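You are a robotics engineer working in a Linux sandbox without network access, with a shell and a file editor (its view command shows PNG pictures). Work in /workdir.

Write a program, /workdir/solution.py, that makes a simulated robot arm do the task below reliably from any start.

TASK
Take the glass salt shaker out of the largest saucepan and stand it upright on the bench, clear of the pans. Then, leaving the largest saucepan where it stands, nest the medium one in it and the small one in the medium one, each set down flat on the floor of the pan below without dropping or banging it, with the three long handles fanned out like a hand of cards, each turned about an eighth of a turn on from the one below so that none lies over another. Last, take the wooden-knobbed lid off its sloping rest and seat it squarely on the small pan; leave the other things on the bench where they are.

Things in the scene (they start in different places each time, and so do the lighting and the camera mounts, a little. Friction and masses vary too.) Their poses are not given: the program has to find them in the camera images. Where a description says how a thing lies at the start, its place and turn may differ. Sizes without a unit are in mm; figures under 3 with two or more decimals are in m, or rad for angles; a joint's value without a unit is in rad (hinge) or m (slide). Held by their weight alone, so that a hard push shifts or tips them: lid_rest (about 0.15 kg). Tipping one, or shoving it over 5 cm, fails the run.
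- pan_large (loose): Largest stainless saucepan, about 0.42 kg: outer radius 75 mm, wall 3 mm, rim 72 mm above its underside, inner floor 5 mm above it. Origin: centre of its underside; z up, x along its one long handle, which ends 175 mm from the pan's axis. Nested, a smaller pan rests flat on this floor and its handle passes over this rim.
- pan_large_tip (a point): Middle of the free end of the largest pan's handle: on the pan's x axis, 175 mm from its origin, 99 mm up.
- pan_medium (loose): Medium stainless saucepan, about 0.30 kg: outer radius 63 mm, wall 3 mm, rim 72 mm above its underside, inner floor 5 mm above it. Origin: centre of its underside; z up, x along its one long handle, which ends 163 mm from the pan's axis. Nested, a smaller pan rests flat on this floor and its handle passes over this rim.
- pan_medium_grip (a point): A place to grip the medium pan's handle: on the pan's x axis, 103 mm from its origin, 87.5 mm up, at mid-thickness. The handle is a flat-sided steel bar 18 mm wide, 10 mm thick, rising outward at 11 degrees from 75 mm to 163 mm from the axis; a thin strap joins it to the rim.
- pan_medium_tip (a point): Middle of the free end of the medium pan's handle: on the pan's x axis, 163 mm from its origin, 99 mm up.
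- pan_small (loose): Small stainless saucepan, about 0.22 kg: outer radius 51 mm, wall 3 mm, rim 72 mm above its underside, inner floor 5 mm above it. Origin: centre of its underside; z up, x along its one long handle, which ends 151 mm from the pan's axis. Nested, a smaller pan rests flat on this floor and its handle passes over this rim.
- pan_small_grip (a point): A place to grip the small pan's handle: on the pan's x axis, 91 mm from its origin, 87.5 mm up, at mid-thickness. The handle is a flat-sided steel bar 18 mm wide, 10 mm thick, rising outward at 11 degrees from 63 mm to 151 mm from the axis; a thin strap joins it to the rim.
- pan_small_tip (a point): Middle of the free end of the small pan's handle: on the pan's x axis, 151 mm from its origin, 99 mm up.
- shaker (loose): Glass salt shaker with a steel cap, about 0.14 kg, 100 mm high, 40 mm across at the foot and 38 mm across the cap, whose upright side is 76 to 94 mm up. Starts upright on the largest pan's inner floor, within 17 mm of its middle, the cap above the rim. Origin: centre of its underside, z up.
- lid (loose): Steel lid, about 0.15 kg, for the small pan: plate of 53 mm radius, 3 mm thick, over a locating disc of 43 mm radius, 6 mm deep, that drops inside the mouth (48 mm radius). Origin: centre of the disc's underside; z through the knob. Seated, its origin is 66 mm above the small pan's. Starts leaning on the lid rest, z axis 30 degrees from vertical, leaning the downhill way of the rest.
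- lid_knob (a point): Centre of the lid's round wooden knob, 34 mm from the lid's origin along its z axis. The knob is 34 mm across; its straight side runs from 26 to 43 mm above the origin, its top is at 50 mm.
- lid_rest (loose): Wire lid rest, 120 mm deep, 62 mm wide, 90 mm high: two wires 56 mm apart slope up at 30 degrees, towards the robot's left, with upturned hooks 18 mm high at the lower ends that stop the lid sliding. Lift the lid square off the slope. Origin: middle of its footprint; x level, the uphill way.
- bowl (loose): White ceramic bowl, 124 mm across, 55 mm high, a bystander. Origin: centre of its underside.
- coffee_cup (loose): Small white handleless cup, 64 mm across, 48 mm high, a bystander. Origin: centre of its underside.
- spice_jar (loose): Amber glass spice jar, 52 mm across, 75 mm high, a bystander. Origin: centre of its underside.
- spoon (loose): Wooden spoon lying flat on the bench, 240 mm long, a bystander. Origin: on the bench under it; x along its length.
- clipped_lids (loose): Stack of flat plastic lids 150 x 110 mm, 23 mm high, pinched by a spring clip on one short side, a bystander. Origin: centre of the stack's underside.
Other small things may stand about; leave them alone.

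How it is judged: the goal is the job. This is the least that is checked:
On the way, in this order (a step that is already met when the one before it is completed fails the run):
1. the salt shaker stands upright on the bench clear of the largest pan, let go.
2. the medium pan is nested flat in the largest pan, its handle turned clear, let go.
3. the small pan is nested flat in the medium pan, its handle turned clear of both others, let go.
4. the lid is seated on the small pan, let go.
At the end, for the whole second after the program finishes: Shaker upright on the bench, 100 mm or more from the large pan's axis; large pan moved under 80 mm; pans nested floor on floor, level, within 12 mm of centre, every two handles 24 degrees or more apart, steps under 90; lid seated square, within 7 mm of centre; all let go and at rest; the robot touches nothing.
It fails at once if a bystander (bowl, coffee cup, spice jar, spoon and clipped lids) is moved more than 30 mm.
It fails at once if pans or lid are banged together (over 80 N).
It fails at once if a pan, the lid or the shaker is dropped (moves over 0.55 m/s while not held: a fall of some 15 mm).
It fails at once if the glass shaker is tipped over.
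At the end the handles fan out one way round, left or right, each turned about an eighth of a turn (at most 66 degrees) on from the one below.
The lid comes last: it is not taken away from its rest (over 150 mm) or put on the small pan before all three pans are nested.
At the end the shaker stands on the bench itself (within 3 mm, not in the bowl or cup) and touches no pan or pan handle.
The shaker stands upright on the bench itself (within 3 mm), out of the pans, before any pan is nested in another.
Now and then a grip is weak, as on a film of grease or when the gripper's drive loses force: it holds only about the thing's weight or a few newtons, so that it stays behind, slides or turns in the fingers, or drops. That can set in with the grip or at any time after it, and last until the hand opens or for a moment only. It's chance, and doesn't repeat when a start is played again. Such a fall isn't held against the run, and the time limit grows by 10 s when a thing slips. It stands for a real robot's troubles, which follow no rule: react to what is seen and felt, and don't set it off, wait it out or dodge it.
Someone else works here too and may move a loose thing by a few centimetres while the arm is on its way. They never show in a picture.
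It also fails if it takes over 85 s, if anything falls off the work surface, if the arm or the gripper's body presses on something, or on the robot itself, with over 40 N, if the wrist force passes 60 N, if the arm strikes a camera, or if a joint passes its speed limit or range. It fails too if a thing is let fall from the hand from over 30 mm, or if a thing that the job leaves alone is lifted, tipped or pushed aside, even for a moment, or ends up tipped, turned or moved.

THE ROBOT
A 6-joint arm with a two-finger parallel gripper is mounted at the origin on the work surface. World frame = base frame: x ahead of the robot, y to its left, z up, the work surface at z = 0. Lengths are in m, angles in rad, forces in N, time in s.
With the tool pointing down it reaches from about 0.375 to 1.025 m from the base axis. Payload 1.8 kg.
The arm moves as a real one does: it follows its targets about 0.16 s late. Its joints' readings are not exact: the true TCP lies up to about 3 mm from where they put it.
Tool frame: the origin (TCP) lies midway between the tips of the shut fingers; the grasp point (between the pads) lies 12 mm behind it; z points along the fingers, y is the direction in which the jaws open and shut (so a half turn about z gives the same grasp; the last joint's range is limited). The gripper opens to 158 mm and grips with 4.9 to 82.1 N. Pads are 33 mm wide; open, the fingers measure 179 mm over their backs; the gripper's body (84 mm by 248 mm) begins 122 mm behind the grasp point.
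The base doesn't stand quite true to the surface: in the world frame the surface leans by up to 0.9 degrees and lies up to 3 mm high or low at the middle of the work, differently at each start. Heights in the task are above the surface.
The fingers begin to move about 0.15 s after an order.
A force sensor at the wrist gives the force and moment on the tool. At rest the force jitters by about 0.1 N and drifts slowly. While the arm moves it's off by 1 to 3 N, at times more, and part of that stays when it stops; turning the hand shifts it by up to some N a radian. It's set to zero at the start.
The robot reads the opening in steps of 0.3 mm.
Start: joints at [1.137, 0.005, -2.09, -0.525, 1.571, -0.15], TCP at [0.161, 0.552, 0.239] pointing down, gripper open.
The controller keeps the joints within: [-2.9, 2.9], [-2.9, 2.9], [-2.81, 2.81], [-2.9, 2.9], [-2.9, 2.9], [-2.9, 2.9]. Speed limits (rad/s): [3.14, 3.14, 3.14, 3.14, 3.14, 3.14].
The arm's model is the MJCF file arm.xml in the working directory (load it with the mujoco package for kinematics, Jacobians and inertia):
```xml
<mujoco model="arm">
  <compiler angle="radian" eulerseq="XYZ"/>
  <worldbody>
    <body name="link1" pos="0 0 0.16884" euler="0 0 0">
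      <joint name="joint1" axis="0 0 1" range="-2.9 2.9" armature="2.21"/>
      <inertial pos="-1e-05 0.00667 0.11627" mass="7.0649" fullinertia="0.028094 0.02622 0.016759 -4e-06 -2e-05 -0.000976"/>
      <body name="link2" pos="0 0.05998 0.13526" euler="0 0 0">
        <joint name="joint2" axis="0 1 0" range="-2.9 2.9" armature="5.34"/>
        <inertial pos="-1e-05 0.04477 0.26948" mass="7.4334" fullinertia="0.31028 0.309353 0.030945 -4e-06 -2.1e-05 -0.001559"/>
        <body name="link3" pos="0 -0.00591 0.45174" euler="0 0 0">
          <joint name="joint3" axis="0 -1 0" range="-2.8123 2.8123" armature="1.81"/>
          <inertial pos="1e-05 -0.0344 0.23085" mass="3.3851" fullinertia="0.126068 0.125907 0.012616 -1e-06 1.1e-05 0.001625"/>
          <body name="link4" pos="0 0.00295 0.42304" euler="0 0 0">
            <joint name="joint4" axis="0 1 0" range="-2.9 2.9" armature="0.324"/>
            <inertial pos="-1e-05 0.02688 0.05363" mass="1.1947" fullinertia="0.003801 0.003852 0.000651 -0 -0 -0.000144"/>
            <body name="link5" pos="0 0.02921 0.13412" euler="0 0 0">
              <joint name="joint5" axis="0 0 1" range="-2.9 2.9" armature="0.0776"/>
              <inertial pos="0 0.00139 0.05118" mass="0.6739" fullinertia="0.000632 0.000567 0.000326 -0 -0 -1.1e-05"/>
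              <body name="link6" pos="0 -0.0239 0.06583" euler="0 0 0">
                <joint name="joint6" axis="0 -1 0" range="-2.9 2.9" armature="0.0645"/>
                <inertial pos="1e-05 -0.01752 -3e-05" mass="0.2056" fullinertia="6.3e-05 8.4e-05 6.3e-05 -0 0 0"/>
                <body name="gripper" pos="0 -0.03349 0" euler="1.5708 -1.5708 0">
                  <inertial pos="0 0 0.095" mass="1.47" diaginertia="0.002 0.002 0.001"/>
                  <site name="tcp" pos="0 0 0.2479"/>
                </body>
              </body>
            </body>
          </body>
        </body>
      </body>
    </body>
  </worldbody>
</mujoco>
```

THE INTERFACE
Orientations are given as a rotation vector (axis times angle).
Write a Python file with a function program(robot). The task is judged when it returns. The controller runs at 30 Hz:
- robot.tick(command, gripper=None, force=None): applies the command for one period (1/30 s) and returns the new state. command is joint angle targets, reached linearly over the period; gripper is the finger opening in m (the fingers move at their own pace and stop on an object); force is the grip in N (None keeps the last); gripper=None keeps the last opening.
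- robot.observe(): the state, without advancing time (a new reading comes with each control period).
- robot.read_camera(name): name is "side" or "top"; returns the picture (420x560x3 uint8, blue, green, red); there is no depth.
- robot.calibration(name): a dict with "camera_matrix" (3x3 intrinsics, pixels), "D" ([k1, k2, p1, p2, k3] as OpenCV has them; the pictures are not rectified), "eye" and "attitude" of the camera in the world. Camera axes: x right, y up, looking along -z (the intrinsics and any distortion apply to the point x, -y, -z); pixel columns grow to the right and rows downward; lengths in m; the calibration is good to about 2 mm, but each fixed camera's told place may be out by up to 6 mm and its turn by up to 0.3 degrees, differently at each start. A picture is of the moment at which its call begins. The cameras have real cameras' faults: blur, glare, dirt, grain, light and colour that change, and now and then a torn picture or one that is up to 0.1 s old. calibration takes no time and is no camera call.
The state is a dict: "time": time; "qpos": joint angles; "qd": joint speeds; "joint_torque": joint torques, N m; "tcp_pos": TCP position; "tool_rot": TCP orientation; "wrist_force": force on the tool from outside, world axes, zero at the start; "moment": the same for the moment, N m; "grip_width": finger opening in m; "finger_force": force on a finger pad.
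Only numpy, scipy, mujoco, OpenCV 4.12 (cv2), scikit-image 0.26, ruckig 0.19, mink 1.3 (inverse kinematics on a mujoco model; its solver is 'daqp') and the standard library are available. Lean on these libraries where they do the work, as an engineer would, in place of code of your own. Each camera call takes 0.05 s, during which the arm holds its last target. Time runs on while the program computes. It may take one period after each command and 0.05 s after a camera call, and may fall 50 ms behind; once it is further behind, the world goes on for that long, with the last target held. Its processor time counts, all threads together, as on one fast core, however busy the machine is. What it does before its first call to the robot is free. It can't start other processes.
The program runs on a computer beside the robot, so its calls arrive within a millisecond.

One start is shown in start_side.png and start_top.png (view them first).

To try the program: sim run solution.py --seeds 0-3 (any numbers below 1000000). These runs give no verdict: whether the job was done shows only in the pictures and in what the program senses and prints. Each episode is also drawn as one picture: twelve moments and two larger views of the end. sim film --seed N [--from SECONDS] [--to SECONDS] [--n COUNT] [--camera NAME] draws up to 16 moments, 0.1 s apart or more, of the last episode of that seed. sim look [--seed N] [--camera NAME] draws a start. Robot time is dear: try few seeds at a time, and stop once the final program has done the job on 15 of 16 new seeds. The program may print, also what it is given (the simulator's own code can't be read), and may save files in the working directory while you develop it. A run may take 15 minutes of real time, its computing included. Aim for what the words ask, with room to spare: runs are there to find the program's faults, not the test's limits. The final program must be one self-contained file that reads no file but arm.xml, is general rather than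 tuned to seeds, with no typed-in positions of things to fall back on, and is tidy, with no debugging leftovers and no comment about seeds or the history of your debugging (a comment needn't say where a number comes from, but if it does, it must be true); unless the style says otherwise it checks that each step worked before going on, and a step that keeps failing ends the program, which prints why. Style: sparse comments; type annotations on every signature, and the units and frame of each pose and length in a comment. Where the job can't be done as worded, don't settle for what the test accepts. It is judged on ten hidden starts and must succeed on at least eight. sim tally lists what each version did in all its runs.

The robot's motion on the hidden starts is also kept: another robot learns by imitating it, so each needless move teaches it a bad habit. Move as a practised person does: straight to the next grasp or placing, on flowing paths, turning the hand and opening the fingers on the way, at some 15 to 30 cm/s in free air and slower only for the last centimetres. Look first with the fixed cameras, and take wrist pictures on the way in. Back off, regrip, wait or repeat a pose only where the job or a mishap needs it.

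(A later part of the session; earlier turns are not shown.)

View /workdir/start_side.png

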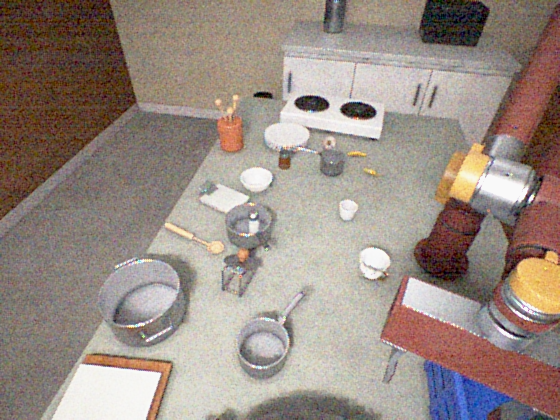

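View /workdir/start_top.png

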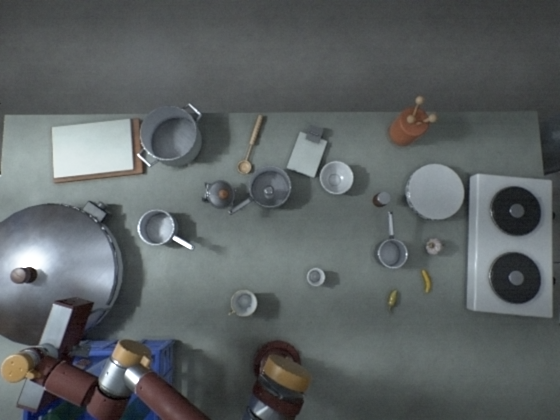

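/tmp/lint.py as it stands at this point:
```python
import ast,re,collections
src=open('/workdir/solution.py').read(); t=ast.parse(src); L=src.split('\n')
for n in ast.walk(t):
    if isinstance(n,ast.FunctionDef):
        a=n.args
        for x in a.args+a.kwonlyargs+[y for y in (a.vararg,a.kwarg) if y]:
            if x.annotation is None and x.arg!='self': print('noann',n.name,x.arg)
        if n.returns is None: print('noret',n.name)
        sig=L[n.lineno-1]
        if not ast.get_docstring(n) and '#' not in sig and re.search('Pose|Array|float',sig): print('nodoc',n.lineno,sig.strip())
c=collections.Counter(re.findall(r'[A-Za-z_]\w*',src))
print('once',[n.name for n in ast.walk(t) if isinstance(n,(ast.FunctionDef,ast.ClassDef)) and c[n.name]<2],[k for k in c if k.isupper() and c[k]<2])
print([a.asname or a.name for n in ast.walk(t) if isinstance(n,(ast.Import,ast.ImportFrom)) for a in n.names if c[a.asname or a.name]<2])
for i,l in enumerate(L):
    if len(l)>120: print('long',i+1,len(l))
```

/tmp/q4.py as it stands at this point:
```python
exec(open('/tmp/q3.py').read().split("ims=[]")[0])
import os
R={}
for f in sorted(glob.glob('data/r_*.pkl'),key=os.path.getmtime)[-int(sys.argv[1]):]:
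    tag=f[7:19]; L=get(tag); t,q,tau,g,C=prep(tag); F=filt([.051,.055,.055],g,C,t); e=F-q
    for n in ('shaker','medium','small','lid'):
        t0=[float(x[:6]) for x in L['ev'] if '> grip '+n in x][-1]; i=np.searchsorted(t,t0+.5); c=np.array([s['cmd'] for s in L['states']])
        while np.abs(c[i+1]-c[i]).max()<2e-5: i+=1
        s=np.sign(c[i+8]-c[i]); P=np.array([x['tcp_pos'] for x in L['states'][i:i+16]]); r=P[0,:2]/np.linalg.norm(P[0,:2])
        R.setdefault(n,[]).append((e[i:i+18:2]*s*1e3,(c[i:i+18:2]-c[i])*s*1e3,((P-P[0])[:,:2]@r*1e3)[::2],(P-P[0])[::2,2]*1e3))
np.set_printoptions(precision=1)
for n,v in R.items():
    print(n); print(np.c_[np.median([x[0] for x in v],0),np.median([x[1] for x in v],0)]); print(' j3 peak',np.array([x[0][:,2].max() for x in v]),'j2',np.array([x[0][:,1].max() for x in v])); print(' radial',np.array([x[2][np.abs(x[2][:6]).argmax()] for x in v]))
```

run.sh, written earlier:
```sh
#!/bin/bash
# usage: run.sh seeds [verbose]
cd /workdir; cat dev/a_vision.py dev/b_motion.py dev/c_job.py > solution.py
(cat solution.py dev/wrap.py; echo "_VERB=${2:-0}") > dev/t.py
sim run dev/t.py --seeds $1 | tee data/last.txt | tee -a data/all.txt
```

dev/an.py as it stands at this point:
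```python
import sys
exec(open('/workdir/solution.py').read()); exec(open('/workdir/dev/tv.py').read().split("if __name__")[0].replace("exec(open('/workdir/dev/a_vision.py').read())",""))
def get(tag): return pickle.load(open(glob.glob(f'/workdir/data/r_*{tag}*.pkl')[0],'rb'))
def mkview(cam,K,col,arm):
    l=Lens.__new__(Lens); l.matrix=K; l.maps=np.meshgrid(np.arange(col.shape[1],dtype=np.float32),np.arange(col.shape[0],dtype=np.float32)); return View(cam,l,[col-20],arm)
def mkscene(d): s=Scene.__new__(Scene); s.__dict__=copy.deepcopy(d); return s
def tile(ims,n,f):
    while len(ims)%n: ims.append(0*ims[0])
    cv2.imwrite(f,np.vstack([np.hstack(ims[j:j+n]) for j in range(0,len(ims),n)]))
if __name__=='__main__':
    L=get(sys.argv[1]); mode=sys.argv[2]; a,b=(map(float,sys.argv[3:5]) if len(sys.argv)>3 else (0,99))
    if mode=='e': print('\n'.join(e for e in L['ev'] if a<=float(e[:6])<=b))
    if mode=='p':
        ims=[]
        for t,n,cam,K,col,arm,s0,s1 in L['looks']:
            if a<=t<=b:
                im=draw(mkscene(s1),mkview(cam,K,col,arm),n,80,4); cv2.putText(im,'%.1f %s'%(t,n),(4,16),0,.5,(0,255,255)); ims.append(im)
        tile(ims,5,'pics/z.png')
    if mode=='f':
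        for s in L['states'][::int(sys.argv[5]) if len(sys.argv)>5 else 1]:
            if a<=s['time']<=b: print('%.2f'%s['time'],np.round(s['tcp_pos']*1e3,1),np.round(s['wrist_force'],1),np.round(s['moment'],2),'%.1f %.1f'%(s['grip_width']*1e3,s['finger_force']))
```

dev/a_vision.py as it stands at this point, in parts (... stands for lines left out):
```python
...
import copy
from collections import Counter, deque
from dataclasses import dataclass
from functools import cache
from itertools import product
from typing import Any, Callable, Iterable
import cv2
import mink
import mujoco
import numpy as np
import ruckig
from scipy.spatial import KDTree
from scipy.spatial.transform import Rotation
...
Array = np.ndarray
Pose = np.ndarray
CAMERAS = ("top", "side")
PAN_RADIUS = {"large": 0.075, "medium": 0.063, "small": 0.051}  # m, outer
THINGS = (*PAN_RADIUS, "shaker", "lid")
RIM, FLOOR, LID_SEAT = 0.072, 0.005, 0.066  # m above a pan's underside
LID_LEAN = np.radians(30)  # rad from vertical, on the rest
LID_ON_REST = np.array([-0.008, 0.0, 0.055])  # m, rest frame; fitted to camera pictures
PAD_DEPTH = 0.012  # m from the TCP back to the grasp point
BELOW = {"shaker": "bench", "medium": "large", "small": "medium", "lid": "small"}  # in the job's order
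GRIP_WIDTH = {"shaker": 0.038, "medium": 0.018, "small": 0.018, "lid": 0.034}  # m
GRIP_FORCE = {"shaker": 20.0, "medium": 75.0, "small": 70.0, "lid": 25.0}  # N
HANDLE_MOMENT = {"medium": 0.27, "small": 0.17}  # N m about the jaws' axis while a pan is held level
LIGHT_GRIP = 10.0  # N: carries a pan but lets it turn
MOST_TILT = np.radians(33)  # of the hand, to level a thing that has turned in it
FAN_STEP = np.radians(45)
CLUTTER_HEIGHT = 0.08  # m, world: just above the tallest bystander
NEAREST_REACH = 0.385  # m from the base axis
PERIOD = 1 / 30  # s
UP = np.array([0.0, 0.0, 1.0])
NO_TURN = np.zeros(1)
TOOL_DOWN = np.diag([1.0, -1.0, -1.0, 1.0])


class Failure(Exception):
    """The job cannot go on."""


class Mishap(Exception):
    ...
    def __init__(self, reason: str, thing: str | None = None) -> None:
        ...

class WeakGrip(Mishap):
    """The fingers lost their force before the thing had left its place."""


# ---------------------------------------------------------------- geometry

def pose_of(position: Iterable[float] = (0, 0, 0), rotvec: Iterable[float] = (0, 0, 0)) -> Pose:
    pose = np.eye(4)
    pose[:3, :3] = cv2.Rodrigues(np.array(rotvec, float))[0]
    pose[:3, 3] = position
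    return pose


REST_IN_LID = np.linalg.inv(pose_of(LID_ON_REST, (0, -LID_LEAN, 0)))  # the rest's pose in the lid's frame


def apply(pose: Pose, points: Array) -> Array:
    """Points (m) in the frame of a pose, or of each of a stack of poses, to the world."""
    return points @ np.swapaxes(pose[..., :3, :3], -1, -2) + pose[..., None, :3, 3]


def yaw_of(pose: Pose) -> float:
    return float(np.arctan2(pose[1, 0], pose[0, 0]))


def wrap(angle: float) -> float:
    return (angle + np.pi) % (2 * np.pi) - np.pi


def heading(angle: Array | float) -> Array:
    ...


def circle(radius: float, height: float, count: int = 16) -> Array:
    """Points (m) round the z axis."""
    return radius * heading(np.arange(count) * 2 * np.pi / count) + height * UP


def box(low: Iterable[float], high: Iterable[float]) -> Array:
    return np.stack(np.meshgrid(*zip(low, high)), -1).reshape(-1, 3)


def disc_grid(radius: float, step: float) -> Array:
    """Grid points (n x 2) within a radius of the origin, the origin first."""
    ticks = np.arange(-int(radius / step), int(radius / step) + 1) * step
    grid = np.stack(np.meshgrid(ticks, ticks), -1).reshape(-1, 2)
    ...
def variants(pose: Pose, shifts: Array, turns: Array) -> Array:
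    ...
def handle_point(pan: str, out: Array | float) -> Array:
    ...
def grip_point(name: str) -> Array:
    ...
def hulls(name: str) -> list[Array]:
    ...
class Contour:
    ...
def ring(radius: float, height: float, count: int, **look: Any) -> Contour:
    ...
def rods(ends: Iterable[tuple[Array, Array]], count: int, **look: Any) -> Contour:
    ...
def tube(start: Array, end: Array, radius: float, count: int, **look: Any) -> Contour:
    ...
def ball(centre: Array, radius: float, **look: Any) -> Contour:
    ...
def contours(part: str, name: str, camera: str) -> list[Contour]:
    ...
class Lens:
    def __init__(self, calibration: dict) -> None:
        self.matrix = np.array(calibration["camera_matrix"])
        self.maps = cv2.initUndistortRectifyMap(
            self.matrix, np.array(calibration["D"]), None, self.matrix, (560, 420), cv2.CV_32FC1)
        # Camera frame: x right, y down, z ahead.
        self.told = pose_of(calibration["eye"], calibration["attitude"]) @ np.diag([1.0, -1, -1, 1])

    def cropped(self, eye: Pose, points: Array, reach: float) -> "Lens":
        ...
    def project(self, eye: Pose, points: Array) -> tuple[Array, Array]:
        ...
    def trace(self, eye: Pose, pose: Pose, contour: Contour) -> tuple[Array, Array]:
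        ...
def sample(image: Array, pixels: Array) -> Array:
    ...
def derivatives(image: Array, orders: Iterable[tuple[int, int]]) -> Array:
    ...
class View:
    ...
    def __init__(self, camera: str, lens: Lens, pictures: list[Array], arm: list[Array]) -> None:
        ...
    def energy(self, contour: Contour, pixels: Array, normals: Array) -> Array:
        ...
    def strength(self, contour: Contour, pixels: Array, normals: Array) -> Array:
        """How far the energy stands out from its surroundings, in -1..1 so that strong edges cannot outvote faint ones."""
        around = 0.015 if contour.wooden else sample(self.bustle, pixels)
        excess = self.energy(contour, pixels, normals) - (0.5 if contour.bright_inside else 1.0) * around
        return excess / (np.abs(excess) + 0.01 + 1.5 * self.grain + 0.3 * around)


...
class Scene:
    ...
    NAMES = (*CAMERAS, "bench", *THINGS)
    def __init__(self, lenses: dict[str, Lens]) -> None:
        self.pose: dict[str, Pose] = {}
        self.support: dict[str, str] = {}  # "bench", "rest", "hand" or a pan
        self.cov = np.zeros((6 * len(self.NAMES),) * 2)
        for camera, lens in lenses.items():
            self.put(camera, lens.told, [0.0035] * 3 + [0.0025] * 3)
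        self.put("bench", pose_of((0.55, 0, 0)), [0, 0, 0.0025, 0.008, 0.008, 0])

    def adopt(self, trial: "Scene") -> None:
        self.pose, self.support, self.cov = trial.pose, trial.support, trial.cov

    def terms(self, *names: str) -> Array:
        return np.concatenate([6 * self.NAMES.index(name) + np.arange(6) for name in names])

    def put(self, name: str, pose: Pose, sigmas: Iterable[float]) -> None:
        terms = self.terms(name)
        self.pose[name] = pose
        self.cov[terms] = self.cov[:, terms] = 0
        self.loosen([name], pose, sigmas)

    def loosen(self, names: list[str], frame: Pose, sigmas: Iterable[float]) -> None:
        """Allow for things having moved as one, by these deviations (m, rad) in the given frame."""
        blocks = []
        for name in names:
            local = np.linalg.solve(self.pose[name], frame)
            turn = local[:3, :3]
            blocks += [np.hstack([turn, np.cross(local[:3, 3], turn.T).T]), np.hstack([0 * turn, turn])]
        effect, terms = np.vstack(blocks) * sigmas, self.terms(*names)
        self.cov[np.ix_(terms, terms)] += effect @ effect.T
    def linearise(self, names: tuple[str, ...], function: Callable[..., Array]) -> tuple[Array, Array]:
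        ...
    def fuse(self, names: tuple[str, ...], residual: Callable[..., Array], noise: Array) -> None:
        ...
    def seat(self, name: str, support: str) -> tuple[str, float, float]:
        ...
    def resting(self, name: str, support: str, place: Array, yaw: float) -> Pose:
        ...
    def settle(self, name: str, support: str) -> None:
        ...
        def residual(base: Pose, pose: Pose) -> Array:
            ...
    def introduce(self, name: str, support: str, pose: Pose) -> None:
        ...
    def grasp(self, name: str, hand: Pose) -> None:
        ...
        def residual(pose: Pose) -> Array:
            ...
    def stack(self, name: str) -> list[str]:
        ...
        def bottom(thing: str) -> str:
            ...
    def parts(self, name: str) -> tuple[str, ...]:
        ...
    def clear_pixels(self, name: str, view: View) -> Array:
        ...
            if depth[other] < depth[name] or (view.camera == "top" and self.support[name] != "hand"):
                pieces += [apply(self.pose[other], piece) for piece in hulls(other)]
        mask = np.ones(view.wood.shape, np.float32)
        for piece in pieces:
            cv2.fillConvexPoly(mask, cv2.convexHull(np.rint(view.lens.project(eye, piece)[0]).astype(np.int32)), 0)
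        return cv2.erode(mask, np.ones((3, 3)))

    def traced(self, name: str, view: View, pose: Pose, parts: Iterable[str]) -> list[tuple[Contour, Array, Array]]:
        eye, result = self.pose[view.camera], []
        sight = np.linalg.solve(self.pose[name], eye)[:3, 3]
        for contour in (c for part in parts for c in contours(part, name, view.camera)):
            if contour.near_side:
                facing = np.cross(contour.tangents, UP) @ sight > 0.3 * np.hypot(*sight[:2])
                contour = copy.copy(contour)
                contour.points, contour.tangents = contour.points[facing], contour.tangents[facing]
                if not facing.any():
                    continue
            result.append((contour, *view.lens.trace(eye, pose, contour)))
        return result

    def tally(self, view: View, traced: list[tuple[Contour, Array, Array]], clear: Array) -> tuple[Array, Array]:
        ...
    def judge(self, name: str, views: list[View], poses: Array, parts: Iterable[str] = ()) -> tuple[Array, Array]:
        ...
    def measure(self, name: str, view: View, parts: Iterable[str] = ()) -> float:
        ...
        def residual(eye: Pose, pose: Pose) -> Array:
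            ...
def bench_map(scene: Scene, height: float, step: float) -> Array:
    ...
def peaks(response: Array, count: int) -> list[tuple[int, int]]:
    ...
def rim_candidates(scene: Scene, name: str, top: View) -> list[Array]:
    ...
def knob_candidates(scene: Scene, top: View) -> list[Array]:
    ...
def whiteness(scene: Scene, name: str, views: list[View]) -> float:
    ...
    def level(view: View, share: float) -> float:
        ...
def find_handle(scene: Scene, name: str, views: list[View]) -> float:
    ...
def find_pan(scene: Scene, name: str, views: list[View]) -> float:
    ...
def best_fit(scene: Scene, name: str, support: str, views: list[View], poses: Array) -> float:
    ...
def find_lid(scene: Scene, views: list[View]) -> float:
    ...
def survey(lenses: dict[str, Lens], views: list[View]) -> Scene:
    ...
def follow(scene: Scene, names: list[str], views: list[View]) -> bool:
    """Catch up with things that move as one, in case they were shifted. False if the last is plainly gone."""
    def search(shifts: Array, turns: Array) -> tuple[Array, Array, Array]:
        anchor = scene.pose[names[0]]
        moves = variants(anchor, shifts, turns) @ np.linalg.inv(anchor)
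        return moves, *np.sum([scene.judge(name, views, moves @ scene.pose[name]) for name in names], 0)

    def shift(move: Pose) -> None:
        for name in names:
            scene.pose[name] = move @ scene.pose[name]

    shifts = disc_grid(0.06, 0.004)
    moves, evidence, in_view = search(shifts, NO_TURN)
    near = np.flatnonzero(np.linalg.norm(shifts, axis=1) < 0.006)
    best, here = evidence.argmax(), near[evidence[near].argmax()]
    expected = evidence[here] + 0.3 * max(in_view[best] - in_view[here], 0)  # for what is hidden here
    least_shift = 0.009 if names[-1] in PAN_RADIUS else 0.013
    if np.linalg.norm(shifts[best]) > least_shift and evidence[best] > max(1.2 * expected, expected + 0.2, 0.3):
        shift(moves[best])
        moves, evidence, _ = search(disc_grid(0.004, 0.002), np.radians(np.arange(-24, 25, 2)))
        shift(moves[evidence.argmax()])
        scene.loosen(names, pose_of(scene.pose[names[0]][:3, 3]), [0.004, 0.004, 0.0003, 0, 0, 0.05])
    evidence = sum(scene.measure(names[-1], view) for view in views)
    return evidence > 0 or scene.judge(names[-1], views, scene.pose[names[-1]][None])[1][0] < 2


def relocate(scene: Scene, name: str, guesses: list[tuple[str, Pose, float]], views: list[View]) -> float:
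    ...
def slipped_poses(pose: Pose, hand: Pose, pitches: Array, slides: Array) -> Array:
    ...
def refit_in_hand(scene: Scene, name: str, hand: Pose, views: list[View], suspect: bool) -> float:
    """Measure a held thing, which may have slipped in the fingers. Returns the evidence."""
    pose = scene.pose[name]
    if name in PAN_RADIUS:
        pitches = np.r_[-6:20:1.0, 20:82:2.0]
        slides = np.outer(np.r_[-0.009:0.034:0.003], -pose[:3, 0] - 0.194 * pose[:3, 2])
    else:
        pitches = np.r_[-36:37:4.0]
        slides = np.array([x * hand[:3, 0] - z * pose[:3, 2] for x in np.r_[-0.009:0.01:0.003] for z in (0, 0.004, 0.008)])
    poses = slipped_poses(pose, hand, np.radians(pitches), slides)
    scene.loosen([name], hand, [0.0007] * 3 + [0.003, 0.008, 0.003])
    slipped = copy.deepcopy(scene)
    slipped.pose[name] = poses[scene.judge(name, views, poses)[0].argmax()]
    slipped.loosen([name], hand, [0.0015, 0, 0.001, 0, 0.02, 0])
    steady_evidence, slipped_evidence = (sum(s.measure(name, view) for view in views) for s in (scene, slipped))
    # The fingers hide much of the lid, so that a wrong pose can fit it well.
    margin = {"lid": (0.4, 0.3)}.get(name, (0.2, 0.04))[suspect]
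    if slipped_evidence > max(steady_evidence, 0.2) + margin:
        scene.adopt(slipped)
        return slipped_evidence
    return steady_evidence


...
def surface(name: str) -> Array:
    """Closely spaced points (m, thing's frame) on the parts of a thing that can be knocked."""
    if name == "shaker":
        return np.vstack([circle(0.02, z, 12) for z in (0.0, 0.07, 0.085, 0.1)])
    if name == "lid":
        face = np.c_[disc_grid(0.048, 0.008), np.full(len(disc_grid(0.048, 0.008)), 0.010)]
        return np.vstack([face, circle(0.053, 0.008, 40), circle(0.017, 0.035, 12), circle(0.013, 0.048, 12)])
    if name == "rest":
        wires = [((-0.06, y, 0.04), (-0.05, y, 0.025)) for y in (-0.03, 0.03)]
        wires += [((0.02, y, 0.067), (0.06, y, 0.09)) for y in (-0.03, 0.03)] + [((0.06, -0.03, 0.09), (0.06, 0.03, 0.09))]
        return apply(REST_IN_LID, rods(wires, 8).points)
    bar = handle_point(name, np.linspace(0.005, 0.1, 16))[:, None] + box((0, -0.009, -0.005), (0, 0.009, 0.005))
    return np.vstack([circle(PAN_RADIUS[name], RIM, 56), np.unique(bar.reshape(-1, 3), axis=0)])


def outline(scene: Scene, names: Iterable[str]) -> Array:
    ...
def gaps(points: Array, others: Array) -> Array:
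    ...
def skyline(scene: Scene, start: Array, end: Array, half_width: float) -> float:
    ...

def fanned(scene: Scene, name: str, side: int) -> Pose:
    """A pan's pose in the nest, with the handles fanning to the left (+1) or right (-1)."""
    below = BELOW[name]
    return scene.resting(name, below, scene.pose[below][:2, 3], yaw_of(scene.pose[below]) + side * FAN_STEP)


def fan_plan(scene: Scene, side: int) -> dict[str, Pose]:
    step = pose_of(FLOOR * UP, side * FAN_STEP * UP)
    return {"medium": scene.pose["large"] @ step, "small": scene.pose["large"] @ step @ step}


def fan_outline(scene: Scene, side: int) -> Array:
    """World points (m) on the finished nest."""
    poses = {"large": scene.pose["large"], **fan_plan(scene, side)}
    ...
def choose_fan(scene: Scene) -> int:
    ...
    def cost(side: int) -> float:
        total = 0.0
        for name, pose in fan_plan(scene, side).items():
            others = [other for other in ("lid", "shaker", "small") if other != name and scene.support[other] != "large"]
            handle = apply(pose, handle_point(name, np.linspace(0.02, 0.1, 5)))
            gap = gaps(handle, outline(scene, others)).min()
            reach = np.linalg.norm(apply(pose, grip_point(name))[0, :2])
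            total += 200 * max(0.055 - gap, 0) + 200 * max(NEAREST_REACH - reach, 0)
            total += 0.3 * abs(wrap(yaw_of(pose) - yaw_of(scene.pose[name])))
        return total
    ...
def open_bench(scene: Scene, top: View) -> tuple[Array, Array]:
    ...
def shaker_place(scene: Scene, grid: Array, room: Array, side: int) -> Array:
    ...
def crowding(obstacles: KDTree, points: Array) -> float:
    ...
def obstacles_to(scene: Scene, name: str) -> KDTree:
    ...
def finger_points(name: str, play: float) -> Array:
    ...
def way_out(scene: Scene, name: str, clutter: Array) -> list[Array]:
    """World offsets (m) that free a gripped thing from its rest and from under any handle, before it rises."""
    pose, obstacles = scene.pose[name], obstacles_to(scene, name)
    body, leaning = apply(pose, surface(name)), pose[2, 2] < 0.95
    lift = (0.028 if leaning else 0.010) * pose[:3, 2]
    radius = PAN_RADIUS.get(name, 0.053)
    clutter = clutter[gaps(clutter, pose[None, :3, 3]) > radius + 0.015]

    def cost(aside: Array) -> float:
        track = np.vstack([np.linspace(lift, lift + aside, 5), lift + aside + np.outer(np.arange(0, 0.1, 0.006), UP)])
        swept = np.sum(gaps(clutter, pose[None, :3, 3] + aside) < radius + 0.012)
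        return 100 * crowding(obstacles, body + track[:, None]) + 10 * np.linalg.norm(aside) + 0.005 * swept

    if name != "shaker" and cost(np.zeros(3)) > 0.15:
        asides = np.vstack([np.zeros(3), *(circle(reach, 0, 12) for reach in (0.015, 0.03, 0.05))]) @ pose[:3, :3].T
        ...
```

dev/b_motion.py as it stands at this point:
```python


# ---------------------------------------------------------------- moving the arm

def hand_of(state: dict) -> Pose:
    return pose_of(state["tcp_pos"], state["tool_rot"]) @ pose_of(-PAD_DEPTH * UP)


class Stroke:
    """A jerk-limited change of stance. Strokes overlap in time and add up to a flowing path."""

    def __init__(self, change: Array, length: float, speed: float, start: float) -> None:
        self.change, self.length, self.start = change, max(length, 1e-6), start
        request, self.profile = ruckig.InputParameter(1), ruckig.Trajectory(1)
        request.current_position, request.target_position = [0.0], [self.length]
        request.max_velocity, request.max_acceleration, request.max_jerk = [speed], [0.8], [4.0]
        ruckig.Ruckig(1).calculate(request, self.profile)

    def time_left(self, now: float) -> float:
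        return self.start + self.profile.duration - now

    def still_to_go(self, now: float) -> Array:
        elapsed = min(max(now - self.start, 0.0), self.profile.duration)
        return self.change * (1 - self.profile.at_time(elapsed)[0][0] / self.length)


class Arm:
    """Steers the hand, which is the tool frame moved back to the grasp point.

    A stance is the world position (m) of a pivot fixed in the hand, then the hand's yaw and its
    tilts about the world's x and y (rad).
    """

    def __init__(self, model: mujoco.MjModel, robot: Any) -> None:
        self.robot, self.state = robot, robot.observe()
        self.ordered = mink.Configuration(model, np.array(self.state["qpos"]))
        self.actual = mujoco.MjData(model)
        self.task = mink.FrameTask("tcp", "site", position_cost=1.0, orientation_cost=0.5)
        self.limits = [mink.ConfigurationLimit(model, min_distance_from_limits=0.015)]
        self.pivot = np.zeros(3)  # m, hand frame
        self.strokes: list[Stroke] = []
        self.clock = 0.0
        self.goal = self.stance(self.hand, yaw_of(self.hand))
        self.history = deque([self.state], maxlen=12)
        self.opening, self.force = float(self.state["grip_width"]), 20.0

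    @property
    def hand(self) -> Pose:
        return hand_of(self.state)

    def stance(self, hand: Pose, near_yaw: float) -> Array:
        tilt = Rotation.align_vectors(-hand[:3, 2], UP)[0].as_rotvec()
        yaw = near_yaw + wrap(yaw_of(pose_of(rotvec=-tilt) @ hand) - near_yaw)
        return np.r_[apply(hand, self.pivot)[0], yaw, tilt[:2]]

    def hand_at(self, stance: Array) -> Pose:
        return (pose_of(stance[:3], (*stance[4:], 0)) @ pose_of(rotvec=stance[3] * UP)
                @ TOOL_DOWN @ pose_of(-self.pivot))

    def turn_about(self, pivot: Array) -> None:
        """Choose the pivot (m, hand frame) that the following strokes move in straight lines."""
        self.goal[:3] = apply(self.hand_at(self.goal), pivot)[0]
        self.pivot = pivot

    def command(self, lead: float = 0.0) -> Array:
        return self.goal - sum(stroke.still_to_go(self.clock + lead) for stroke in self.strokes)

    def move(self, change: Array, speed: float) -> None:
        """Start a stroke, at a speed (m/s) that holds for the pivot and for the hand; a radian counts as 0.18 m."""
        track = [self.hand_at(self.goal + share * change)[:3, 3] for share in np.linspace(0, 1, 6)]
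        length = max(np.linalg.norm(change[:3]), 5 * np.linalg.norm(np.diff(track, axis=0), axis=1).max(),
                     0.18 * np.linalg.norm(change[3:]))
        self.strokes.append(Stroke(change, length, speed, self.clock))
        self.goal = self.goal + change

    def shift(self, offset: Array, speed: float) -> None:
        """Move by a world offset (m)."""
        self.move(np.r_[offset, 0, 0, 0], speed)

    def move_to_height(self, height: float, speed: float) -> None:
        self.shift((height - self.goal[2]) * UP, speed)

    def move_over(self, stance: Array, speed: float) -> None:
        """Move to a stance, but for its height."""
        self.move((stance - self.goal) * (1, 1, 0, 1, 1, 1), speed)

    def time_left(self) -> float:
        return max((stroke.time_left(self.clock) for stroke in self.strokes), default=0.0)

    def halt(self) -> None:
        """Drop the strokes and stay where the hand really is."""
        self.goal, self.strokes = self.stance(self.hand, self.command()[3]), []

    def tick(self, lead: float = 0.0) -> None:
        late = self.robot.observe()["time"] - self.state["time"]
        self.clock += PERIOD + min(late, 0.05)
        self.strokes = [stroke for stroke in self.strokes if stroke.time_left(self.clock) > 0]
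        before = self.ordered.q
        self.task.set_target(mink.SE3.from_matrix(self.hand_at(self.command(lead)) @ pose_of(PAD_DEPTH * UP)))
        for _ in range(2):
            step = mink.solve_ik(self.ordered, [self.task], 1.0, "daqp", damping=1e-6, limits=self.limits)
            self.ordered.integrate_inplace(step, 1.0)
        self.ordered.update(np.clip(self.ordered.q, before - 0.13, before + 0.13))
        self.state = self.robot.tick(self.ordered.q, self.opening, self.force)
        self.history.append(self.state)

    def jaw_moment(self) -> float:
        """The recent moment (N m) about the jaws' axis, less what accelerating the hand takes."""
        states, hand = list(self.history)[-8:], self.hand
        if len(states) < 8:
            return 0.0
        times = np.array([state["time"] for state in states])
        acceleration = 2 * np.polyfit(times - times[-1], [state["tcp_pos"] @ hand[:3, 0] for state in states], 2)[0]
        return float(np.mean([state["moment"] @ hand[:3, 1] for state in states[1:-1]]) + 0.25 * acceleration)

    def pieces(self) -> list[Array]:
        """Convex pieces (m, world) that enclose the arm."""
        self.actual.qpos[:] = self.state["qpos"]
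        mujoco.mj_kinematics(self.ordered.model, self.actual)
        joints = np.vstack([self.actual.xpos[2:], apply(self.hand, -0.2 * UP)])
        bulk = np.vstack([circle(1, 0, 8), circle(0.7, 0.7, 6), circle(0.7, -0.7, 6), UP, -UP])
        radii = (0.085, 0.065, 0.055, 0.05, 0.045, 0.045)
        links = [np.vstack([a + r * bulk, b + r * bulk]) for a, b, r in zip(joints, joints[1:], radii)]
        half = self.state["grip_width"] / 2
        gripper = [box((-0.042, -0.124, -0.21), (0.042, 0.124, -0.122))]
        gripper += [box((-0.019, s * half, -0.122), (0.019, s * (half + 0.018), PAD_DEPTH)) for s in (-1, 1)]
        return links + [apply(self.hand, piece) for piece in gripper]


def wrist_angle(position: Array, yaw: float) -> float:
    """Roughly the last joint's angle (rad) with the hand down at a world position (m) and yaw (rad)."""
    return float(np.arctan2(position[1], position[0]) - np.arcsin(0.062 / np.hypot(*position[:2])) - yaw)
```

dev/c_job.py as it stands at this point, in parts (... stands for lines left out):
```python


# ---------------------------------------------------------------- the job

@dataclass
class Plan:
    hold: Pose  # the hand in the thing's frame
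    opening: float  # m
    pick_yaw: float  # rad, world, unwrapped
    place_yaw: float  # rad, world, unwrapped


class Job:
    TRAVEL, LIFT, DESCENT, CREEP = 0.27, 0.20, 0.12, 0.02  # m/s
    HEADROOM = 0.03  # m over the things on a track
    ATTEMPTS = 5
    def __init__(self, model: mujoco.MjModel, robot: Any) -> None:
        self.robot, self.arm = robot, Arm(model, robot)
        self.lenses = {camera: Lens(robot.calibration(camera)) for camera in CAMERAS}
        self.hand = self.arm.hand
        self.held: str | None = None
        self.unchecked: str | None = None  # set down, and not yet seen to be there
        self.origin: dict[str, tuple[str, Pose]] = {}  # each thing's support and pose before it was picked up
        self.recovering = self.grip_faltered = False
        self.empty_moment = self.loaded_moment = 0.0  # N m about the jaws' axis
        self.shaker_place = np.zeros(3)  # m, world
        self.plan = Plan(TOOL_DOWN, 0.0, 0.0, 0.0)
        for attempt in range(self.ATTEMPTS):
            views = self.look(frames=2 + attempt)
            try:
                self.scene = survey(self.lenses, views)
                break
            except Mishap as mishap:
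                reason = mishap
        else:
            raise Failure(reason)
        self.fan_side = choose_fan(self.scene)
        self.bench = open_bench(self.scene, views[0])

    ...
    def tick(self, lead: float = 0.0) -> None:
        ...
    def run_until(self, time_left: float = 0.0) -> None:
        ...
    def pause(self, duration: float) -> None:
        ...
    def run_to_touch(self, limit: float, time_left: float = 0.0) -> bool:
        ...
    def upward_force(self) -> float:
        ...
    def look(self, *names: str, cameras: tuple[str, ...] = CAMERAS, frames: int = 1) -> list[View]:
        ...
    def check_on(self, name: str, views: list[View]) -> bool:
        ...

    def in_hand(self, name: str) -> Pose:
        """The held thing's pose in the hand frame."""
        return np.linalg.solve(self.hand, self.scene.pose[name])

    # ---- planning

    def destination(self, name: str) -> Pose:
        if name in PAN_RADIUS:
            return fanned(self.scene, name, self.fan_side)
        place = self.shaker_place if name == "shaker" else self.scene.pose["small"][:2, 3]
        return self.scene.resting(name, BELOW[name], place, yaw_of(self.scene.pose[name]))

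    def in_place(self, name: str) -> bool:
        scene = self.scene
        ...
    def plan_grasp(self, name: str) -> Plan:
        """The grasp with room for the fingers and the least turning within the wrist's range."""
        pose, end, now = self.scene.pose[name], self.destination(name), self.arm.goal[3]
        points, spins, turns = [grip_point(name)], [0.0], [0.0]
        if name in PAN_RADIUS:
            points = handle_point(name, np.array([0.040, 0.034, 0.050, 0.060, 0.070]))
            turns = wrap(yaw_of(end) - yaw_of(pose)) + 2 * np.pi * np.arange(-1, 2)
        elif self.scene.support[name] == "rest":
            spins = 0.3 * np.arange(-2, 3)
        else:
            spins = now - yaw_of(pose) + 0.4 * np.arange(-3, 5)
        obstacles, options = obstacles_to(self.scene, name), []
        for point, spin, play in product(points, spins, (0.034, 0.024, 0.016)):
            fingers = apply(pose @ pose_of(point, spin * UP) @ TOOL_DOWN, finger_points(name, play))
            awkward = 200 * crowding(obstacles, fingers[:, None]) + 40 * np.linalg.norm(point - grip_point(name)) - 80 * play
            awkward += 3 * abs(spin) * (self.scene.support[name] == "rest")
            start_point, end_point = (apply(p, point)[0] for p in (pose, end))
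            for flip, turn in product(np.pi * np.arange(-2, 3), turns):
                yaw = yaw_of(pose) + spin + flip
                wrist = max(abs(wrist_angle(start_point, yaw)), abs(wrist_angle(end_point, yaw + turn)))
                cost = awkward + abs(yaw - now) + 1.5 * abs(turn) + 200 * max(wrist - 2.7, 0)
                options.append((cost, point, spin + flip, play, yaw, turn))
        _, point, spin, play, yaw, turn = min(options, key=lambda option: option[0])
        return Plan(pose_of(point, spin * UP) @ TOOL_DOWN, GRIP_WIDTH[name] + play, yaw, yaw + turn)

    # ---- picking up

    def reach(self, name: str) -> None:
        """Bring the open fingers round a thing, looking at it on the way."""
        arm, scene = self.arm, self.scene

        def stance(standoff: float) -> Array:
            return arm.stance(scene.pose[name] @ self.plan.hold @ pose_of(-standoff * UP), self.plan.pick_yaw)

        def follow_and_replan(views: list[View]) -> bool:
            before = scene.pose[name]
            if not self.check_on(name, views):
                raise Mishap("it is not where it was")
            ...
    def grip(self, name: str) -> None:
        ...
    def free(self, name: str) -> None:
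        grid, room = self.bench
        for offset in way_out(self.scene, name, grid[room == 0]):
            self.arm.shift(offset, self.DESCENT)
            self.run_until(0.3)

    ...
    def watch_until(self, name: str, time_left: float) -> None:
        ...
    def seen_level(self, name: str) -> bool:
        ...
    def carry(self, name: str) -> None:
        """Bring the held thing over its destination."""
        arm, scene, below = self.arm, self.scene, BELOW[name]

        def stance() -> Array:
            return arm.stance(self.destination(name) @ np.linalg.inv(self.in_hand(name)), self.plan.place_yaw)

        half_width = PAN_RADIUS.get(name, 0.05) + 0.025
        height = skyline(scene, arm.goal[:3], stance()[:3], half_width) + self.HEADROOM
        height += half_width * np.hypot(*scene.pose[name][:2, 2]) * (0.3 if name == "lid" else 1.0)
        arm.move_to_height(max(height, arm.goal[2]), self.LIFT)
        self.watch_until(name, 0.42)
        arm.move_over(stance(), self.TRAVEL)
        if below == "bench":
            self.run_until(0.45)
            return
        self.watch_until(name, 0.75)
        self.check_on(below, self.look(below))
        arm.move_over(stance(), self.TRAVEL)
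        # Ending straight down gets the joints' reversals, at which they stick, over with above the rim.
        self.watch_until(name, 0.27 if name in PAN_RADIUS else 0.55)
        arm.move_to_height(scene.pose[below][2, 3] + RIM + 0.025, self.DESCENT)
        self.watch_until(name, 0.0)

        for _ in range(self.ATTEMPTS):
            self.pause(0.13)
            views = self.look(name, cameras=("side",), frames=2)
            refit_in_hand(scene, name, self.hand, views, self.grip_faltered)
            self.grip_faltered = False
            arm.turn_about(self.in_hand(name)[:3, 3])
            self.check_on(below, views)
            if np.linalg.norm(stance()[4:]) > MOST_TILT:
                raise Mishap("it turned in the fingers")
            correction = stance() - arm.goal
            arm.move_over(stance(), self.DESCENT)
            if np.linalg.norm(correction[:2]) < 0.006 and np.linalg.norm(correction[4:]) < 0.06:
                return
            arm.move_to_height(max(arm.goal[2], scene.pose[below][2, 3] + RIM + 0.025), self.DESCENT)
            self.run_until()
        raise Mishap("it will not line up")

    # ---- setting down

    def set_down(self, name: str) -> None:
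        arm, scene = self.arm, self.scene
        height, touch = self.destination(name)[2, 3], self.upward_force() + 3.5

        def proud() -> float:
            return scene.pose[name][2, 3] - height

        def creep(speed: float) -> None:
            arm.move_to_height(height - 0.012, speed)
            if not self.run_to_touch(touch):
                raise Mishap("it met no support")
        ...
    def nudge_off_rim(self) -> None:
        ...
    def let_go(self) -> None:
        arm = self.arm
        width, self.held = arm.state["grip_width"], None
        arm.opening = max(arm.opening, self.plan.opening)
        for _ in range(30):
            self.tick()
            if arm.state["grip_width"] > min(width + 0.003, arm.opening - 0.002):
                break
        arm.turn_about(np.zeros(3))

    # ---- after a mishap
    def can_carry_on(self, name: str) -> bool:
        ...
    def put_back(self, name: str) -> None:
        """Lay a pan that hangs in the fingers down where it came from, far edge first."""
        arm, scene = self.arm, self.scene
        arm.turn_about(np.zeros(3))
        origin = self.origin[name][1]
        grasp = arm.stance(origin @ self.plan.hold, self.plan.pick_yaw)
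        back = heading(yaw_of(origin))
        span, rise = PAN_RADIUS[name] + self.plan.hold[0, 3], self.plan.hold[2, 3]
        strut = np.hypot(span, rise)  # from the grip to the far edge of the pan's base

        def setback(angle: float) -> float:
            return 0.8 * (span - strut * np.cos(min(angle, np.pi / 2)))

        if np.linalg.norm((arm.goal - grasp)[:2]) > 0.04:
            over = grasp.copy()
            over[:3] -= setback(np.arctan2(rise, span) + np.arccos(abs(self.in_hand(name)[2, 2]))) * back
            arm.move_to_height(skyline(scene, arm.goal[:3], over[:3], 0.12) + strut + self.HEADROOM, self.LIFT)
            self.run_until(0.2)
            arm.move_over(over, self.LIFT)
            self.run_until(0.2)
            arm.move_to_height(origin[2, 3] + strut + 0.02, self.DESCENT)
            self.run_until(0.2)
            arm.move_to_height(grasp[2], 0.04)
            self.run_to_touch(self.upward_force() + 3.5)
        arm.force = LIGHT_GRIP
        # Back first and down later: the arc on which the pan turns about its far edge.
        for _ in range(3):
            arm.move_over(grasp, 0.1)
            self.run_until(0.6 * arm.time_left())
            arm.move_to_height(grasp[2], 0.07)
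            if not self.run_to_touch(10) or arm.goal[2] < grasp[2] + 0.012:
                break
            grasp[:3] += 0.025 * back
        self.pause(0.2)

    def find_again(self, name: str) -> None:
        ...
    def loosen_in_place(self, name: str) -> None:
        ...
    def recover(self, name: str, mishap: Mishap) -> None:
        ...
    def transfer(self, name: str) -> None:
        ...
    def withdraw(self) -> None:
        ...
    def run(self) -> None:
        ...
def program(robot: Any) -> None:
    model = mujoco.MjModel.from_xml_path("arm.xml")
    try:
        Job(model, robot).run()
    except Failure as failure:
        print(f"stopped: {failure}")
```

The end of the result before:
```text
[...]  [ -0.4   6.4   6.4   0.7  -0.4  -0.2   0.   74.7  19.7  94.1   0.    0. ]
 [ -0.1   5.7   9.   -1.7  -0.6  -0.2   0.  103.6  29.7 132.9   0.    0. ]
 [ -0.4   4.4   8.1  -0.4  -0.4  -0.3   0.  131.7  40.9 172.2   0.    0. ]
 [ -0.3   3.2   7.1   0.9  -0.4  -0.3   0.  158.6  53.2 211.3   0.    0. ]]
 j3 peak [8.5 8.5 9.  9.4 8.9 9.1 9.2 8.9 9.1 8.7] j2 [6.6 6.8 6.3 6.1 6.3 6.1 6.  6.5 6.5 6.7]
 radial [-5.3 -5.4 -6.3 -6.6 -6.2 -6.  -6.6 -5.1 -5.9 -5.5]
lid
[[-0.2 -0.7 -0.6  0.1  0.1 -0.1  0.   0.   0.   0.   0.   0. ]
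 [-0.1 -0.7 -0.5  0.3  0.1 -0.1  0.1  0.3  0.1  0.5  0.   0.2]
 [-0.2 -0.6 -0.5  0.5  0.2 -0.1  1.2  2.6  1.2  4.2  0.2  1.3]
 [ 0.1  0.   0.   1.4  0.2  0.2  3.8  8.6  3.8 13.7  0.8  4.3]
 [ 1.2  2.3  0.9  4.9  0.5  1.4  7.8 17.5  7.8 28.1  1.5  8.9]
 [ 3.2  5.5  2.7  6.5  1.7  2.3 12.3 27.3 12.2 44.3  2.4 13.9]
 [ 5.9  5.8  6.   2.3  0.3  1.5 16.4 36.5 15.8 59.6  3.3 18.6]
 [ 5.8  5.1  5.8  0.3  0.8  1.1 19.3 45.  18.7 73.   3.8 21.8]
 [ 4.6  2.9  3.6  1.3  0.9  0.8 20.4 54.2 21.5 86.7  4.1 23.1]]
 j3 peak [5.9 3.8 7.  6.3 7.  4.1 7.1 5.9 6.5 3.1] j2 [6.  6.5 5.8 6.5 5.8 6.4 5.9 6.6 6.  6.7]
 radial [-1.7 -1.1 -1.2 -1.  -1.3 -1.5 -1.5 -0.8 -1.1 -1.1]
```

```bash
cd /workdir && python - <<'E'
import re
def sub(s,a,b):
    assert s.count(a)==1,(s.count(a),a); return s.replace(a,b)
p='dev/a_vision.py'; s=open(p).read()
s=sub(s,"PERIOD = 1 / 30  # s\n","STICTION = np.array([0.005, 0.005, 0.007, 0.005, 0, 0])  # rad by which each joint lags when it reverses\nPERIOD = 1 / 30  # s\n")
s=sub(s,"FAN_STEP = np.radians(45)\n","FAN_STEP = np.radians(45)  # rad from one handle to the next\n")
s=sub(s,"np.radians(33)  # of the hand","np.radians(33)  # rad of the hand")
s=sub(s,"TOOL_DOWN = np.diag([1.0, -1.0, -1.0, 1.0])\n","TOOL_DOWN = np.diag([1.0, -1.0, -1.0, 1.0])  # the hand's pose at the world origin, pointing down\n")
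s=sub(s,"# the rest's pose in the lid's frame","# m, the rest's pose in the lid's frame")
s=sub(s,"(0, 0, 0)) -> Pose:\n","(0, 0, 0)) -> Pose:\n    \"\"\"The pose with a position (m) and a rotation vector (rad), in the frame they are given in.\"\"\"\n")
s=sub(s,"def yaw_of(pose: Pose) -> float:\n","def yaw_of(pose: Pose) -> float:\n    \"\"\"Bearing (rad) of a pose's x axis, in the frame the pose is given in.\"\"\"\n")
s=sub(s,"high: Iterable[float]) -> Array:\n","high: Iterable[float]) -> Array:\n    \"\"\"The eight corners (m) between two opposite ones, in the same frame.\"\"\"\n")
s=sub(s,"def ring(","# The lengths and points of these four shapes are in m, in the thing's frame.\n\ndef ring(")
s=sub(s,"        # Camera frame: x right, y down, z ahead.\n","        # The camera's pose (m, world), with x right, y down and z ahead.\n")
s=sub(s,"        self.pose: dict[str, Pose] = {}\n","        self.pose: dict[str, Pose] = {}  # m, world\n")
s=sub(s,"sigmas: Iterable[float]) -> None:\n        terms = self.terms(name)\n","sigmas: Iterable[float]) -> None:\n        \"\"\"Set a pose (m, world), with its deviations (m, rad) in its own frame.\"\"\"\n        terms = self.terms(name)\n")
s=sub(s,"list[tuple[Contour, Array, Array]]:\n        eye, result","list[tuple[Contour, Array, Array]]:\n        \"\"\"A thing's contours, with their pixels and normals, at a pose (m, world) or a stack of poses.\"\"\"\n        eye, result")
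s=sub(s,"        \"\"\"How far the energy stands out from its surroundings, in -1..1 so that strong edges cannot outvote faint ones.\"\"\"","        \"\"\"How far the energy stands out from its surroundings, in -1..1 so that glare cannot outvote faint edges.\"\"\"")
s=sub(s,"-> tuple[Array, Array, Array]:\n        anchor","-> tuple[Array, Array, Array]:\n        \"\"\"World moves made of xy shifts (m) and turns (rad), with the evidence and the weight in view for each.\"\"\"\n        anchor")
s=sub(s,"""        slides = np.array([x * hand[:3, 0] - z * pose[:3, 2] for x in np.r_[-0.009:0.01:0.003] for z in (0, 0.004, 0.008)])
""","""        slides = np.array([across * hand[:3, 0] - down * pose[:3, 2]
                           for across, down in product(np.r_[-0.009:0.01:0.003], (0, 0.004, 0.008))])
""")
s=sub(s,""" for y in (-0.03, 0.03)] + [((0.06, -0.03, 0.09), (0.06, 0.03, 0.09))]
""",""" for y in (-0.03, 0.03)]
        wires.append(((0.06, -0.03, 0.09), (0.06, 0.03, 0.09)))
""")
s=sub(s,"-> dict[str, Pose]:\n    step","-> dict[str, Pose]:\n    \"\"\"The poses (m, world) that the two inner pans will have in the nest.\"\"\"\n    step")
s=sub(s,"""        total = 0.0
        for name, pose in fan_plan(scene, side).items():
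            others = [other for other in ("lid", "shaker", "small") if other != name and scene.support[other] != "large"]
""","""        total = 0.0
        for name, pose in fan_plan(scene, side).items():
            others = {"lid", "small"} - {name}
""")
s=sub(s,"def cost(aside: Array) -> float:\n","def cost(aside: Array) -> float:  # aside: m, world\n")
open(p,'w').write(s)

p='dev/b_motion.py'; s=open(p).read()
s=sub(s,"def hand_of(state: dict) -> Pose:\n","def hand_of(state: dict) -> Pose:\n    \"\"\"The hand's pose (m, world): the tool frame moved back to the grasp point.\"\"\"\n")
s=sub(s,"Steers the hand, which is the tool frame moved back to the grasp point.","Steers the hand.")
s=sub(s,"\"\"\"A jerk-limited change of stance. Strokes","\"\"\"A jerk-limited change of stance, along a path of some length (m). Strokes")
s=sub(s," Strokes overlap in time and add up to a flowing path."," Strokes overlap and add up.")
s=sub(s,"        self.clock = 0.0\n","        self.clock = 0.0  # s\n        self.boost = np.zeros(6)  # rad, added to each joint's target in the direction it moves\n")
s=sub(s,"near_yaw: float) -> Array:\n","near_yaw: float) -> Array:\n        \"\"\"The stance for a hand pose (m, world), its yaw unwrapped to near a given one (rad).\"\"\"\n")
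s=sub(s,"    def move_to_height(self, height: float, speed: float) -> None:\n","    def move_to_height(self, height: float, speed: float) -> None:\n        \"\"\"Move the pivot to a world height (m).\"\"\"\n")
s=sub(s,"""        self.goal, self.strokes = self.stance(self.hand, self.command()[3]), []
""","""        self.goal, self.strokes = self.stance(self.hand, self.command()[3]), []
        self.boost = np.zeros(6)

    def prepare_to_reverse(self) -> None:
        \"\"\"Make the joints break away together, so that the hand does not swerve as it starts back.\"\"\"
        self.boost = STICTION
""")
s=sub(s,"""        self.state = self.robot.tick(self.ordered.q, self.opening, self.force)
""","""        target = self.ordered.q + self.boost * np.tanh((self.ordered.q - before) / 1e-4)
        self.boost = 0.96 * self.boost
        self.state = self.robot.tick(target, self.opening, self.force)
""")
open(p,'w').write(s)

p='dev/c_job.py'; s=open(p).read()
s=sub(s,"""        grid, room = self.bench
        for offset""","""        grid, room = self.bench
        self.arm.prepare_to_reverse()
        for offset""")
s=sub(s,"""                break
        arm.turn_about(np.zeros(3))
""","""                break
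        arm.turn_about(np.zeros(3))
""")
s=sub(s,"    hold: Pose  # the hand in","    hold: Pose  # m, the hand in")
s=sub(s,"# each thing's support and pose before it was picked up","# support and pose (m, world) before the pick")
s=sub(s,"    def destination(self, name: str) -> Pose:\n","    def destination(self, name: str) -> Pose:\n        \"\"\"The pose (m, world) in which a thing is to be set down.\"\"\"\n")
s=sub(s,"The held thing's pose in the hand frame.","The held thing's pose (m) in the hand frame.")
s=sub(s,"""            awkward = 200 * crowding(obstacles, fingers[:, None]) + 40 * np.linalg.norm(point - grip_point(name)) - 80 * play
""","""            awkward = 200 * crowding(obstacles, fingers[:, None]) - 80 * play
            awkward += 40 * np.linalg.norm(point - grip_point(name))
""")
s=sub(s,"def stance(standoff: float) -> Array:\n","def stance(standoff: float) -> Array:  # standoff: m back along the hand's z\n")
s=sub(s,"def proud() -> float:\n","def proud() -> float:  # m, world z, above its seat\n")
s=sub(s,"def setback(angle: float) -> float:\n","def setback(angle: float) -> float:  # m, level, for the strut at this angle (rad)\n")
s=sub(s,"# from the grip to the far edge","# m from the grip to the far edge")
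s=sub(s,"# Ending straight down gets the joints' reversals, at which they stick, over with above the rim.","# Joints stick as they reverse: ending straight down makes that happen well above the rim.")
s=sub(s,"""        print(f"stopped: {failure}")""","""        print(f"stopped: {failure}")
    else:
        print("done")""")
open(p,'w').write(s)
E
dev/run.sh 207-208 0; python /tmp/lint.py | grep -v nodoc; python /tmp/q4.py 2; sim tally | tail -2
```

```text
seed 207: ran (33.57 s, 0.42 s of it while the program computed)
  peaks (forces smoothed over 0.04 s; joint_speed as a share of its limit): {'wrist_N': 9.69, 'joint_speed': 0.5}; upsets: ['pan_medium was moved 16 mm at 2.0 s']
  printed:
    done
    LOG 578940488867
      8.06   settle shaker [-144.2  120.1    1.3] [0.1 0. ]
      9.26   follow ['medium'] True [16.7  1.8 -0. ] MOVED 177 ms
     15.99   settle medium [-1.6 -1.2  1.4] [-0.1 -0.1]
     24.02   settle small [-0.4 -0.4 -1.7] [-0.1  0. ]
     30.91   settle lid [-1.   0.9 -0.4] [-0.  -0.4]
     32.17 end
seed 208: ran (37.13 s, 0.44 s of it while the program computed)
  peaks (forces smoothed over 0.04 s; joint_speed as a share of its limit): {'wrist_N': 13.09, 'joint_speed': 0.67}
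  printed:
    medium: it came to rest too high
    done
    LOG 598910818593
      8.11   settle shaker [  11.6 -280.8   -0.7] [ 0.2 -0.1]
     12.57 !! force medium 46.0
     12.64 !! force medium 75.0
     15.24   refit medium True 0.68 [ 0.7  0.  -8.4] [ 0.  -4.2  0. ] !!
     16.44 !! set_down it came to rest too high
     17.04   refit medium True 1.86 [10.6  1.6 -4.7] [ 0.  -3.3 -0.2] !!
     19.77   settle medium [0.8 0.8 1.2] [-0.1  0.1]
     27.64   settle small [-0.4  1.5  1. ] [-0.2  0.1]
     34.46   settle lid [-0.9  0.8 -0.6] [ 0.1 -0.1]
     35.73 end
seed 207 drawn, picture: /workdir/pics/film_85_207.png
seed 208 drawn, picture: /workdir/pics/film_85_208.png
2 run
once ['program'] ['TCP', 'D', 'CV_32FC1', 'COLOR_BGR2GRAY', 'DIST_L2', 'SE3']
[]
shaker
[[  0.2  -0.8  -0.8   0.3  -0.1  -0.1   0.    0.    0.    0.    0.    0. ]
 [ -0.1  -0.7  -0.7   0.6  -0.3  -0.1   0.    7.6   7.4   8.3   0.    0. ]
 [ -0.2   1.6   1.7   3.   -0.4  -0.1   0.   15.4   8.7  17.9   0.    0. ]
 [ -0.4   5.    4.8   6.3  -0.2  -0.1   0.   31.4  12.3  38.    0.    0. ]
 [ -0.6   6.3   6.7   2.5   0.2  -0.1   0.   55.7  18.6  69.1   0.    0. ]
 [ -0.4   5.5   6.1   0.1  -0.2  -0.1   0.   85.1  27.5 107.8   0.    0. ]
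 [ -0.6   3.8   4.6   0.5   0.2  -0.1   0.  116.1  38.5 150.2   0.    0. ]
 [ -0.4   2.8   4.1   0.7  -0.1  -0.1   0.  146.2  50.8 192.8   0.    0. ]
 [ -0.4   2.    4.3   0.6   0.   -0.1   0.  174.6  64.2 235.    0.    0. ]]
 j3 peak [6.7 6.6] j2 [6.4 6.1]
 radial [-2.8 -2.5]
medium
[[ -0.1  -1.1  -0.7   0.1   0.7   0.    0.    0.    0.    0.    0.    0. ]
 [ -0.1  -1.   -0.6   0.5   0.9  -0.    0.    7.6   7.3   8.2   0.    0. ]
 [ -0.1   1.3   1.8   2.9   0.8  -0.    0.   15.2   8.6  17.6   0.    0. ]
 [ -0.3   5.1   4.8   6.7   0.2   0.5   0.   31.   12.   37.3   0.    0. ]
 [ -0.1   6.5   6.5   3.2   0.9   0.1   0.   55.   18.   67.7   0.    0. ]
 [ -0.1   6.2   7.1  -1.1   0.8   0.    0.   84.1  26.5 105.7   0.    0. ]
 [  0.2   4.7   6.2  -1.1   0.9   0.1   0.  114.8  37.  147.4   0.    0. ]
 [  0.3   3.5   5.1  -0.1   0.9   0.1   0.  144.6  48.9 189.4   0.    0. ]
 [  0.3   2.6   5.1  -0.1   0.9   0.1   0.  172.9  61.9 231.    0.    0. ]]
 j3 peak [7.1 7.2] j2 [6.6 6.5]
 radial [-3.7 -3.8]
small
[[  0.1  -1.   -0.6  -0.    0.2  -0.1   0.    0.    0.    0.    0.    0. ]
 [  0.2  -0.8  -0.5   0.2   0.2  -0.    0.    8.    7.4   8.7   0.    0. ]
 [  0.2   1.5   1.9   2.7   0.3  -0.    0.   16.7   8.9  19.4   0.    0. ]
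 [ -0.1   5.2   5.    6.5  -0.1  -0.5   0.   34.6  12.9  41.8   0.    0. ]
 [  0.1   6.4   6.5   2.8  -0.9  -0.3   0.   61.7  19.8  76.2   0.    0. ]
 [  0.1   5.7   6.6  -0.5  -0.5  -0.3   0.   94.4  29.5 119.    0.    0. ]
 [  0.    4.4   5.5  -0.1  -0.5  -0.3   0.  128.7  41.3 165.5   0.    0. ]
 [  0.2   3.4   5.1   0.2  -0.7  -0.3   0.  161.7  54.6 212.2   0.    0. ]
 [  0.1   2.6   5.2   0.2  -0.4  -0.3   0.  192.9  69.1 258.2   0.    0. ]]
 j3 peak [6.5 6.8] j2 [6.1 6.6]
 radial [-3.  -2.8]
lid
[[-0.1 -0.8  0.8 -0.1 -0.3 -0.2  0.   0.   0.   0.   0.   0. ]
 [-0.1 -0.7  0.8  0.  -0.4 -0.2  4.4  5.3  4.6  5.3  0.   0.2]
 [ 0.7  0.6  1.5  1.5 -0.3 -0.2  5.7  8.7  7.   8.6  0.2  1.5]
 [ 2.7  3.1  3.1  4.6 -1.2  0.2  8.4 18.3  8.6 17.7  0.7  4.8]
 [ 4.9  5.2  3.2  6.9 -0.2  1.3 12.6 32.9 10.9 32.   1.4  9.9]
 [ 6.   5.3  1.3  3.5  0.9  2.2 17.4 49.3 13.3 48.3  2.2 15.6]
 [ 5.2  4.3 -0.4  0.6  2.4  1.5 21.8 64.8 15.3 64.   2.9 20.9]
 [ 4.2  2.2 -0.5  0.3  3.   1.  24.8 78.7 12.7 78.4  3.4 24.5]
 [ 2.8  0.1 -0.8  0.7  2.4  0.7 25.9 92.5 10.8 93.2  3.6 26. ]]
 j3 peak [2.1 4.8] j2 [5.  5.7]
 radial [-5.5 -4.1]
version 12, dev/t.py: 2 runs, on seeds 207-208; peak wrist force 13 N, highest fall 0 mm, largest shift of a thing to be left alone 10 mm
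The program as it stands hasn't run.
```

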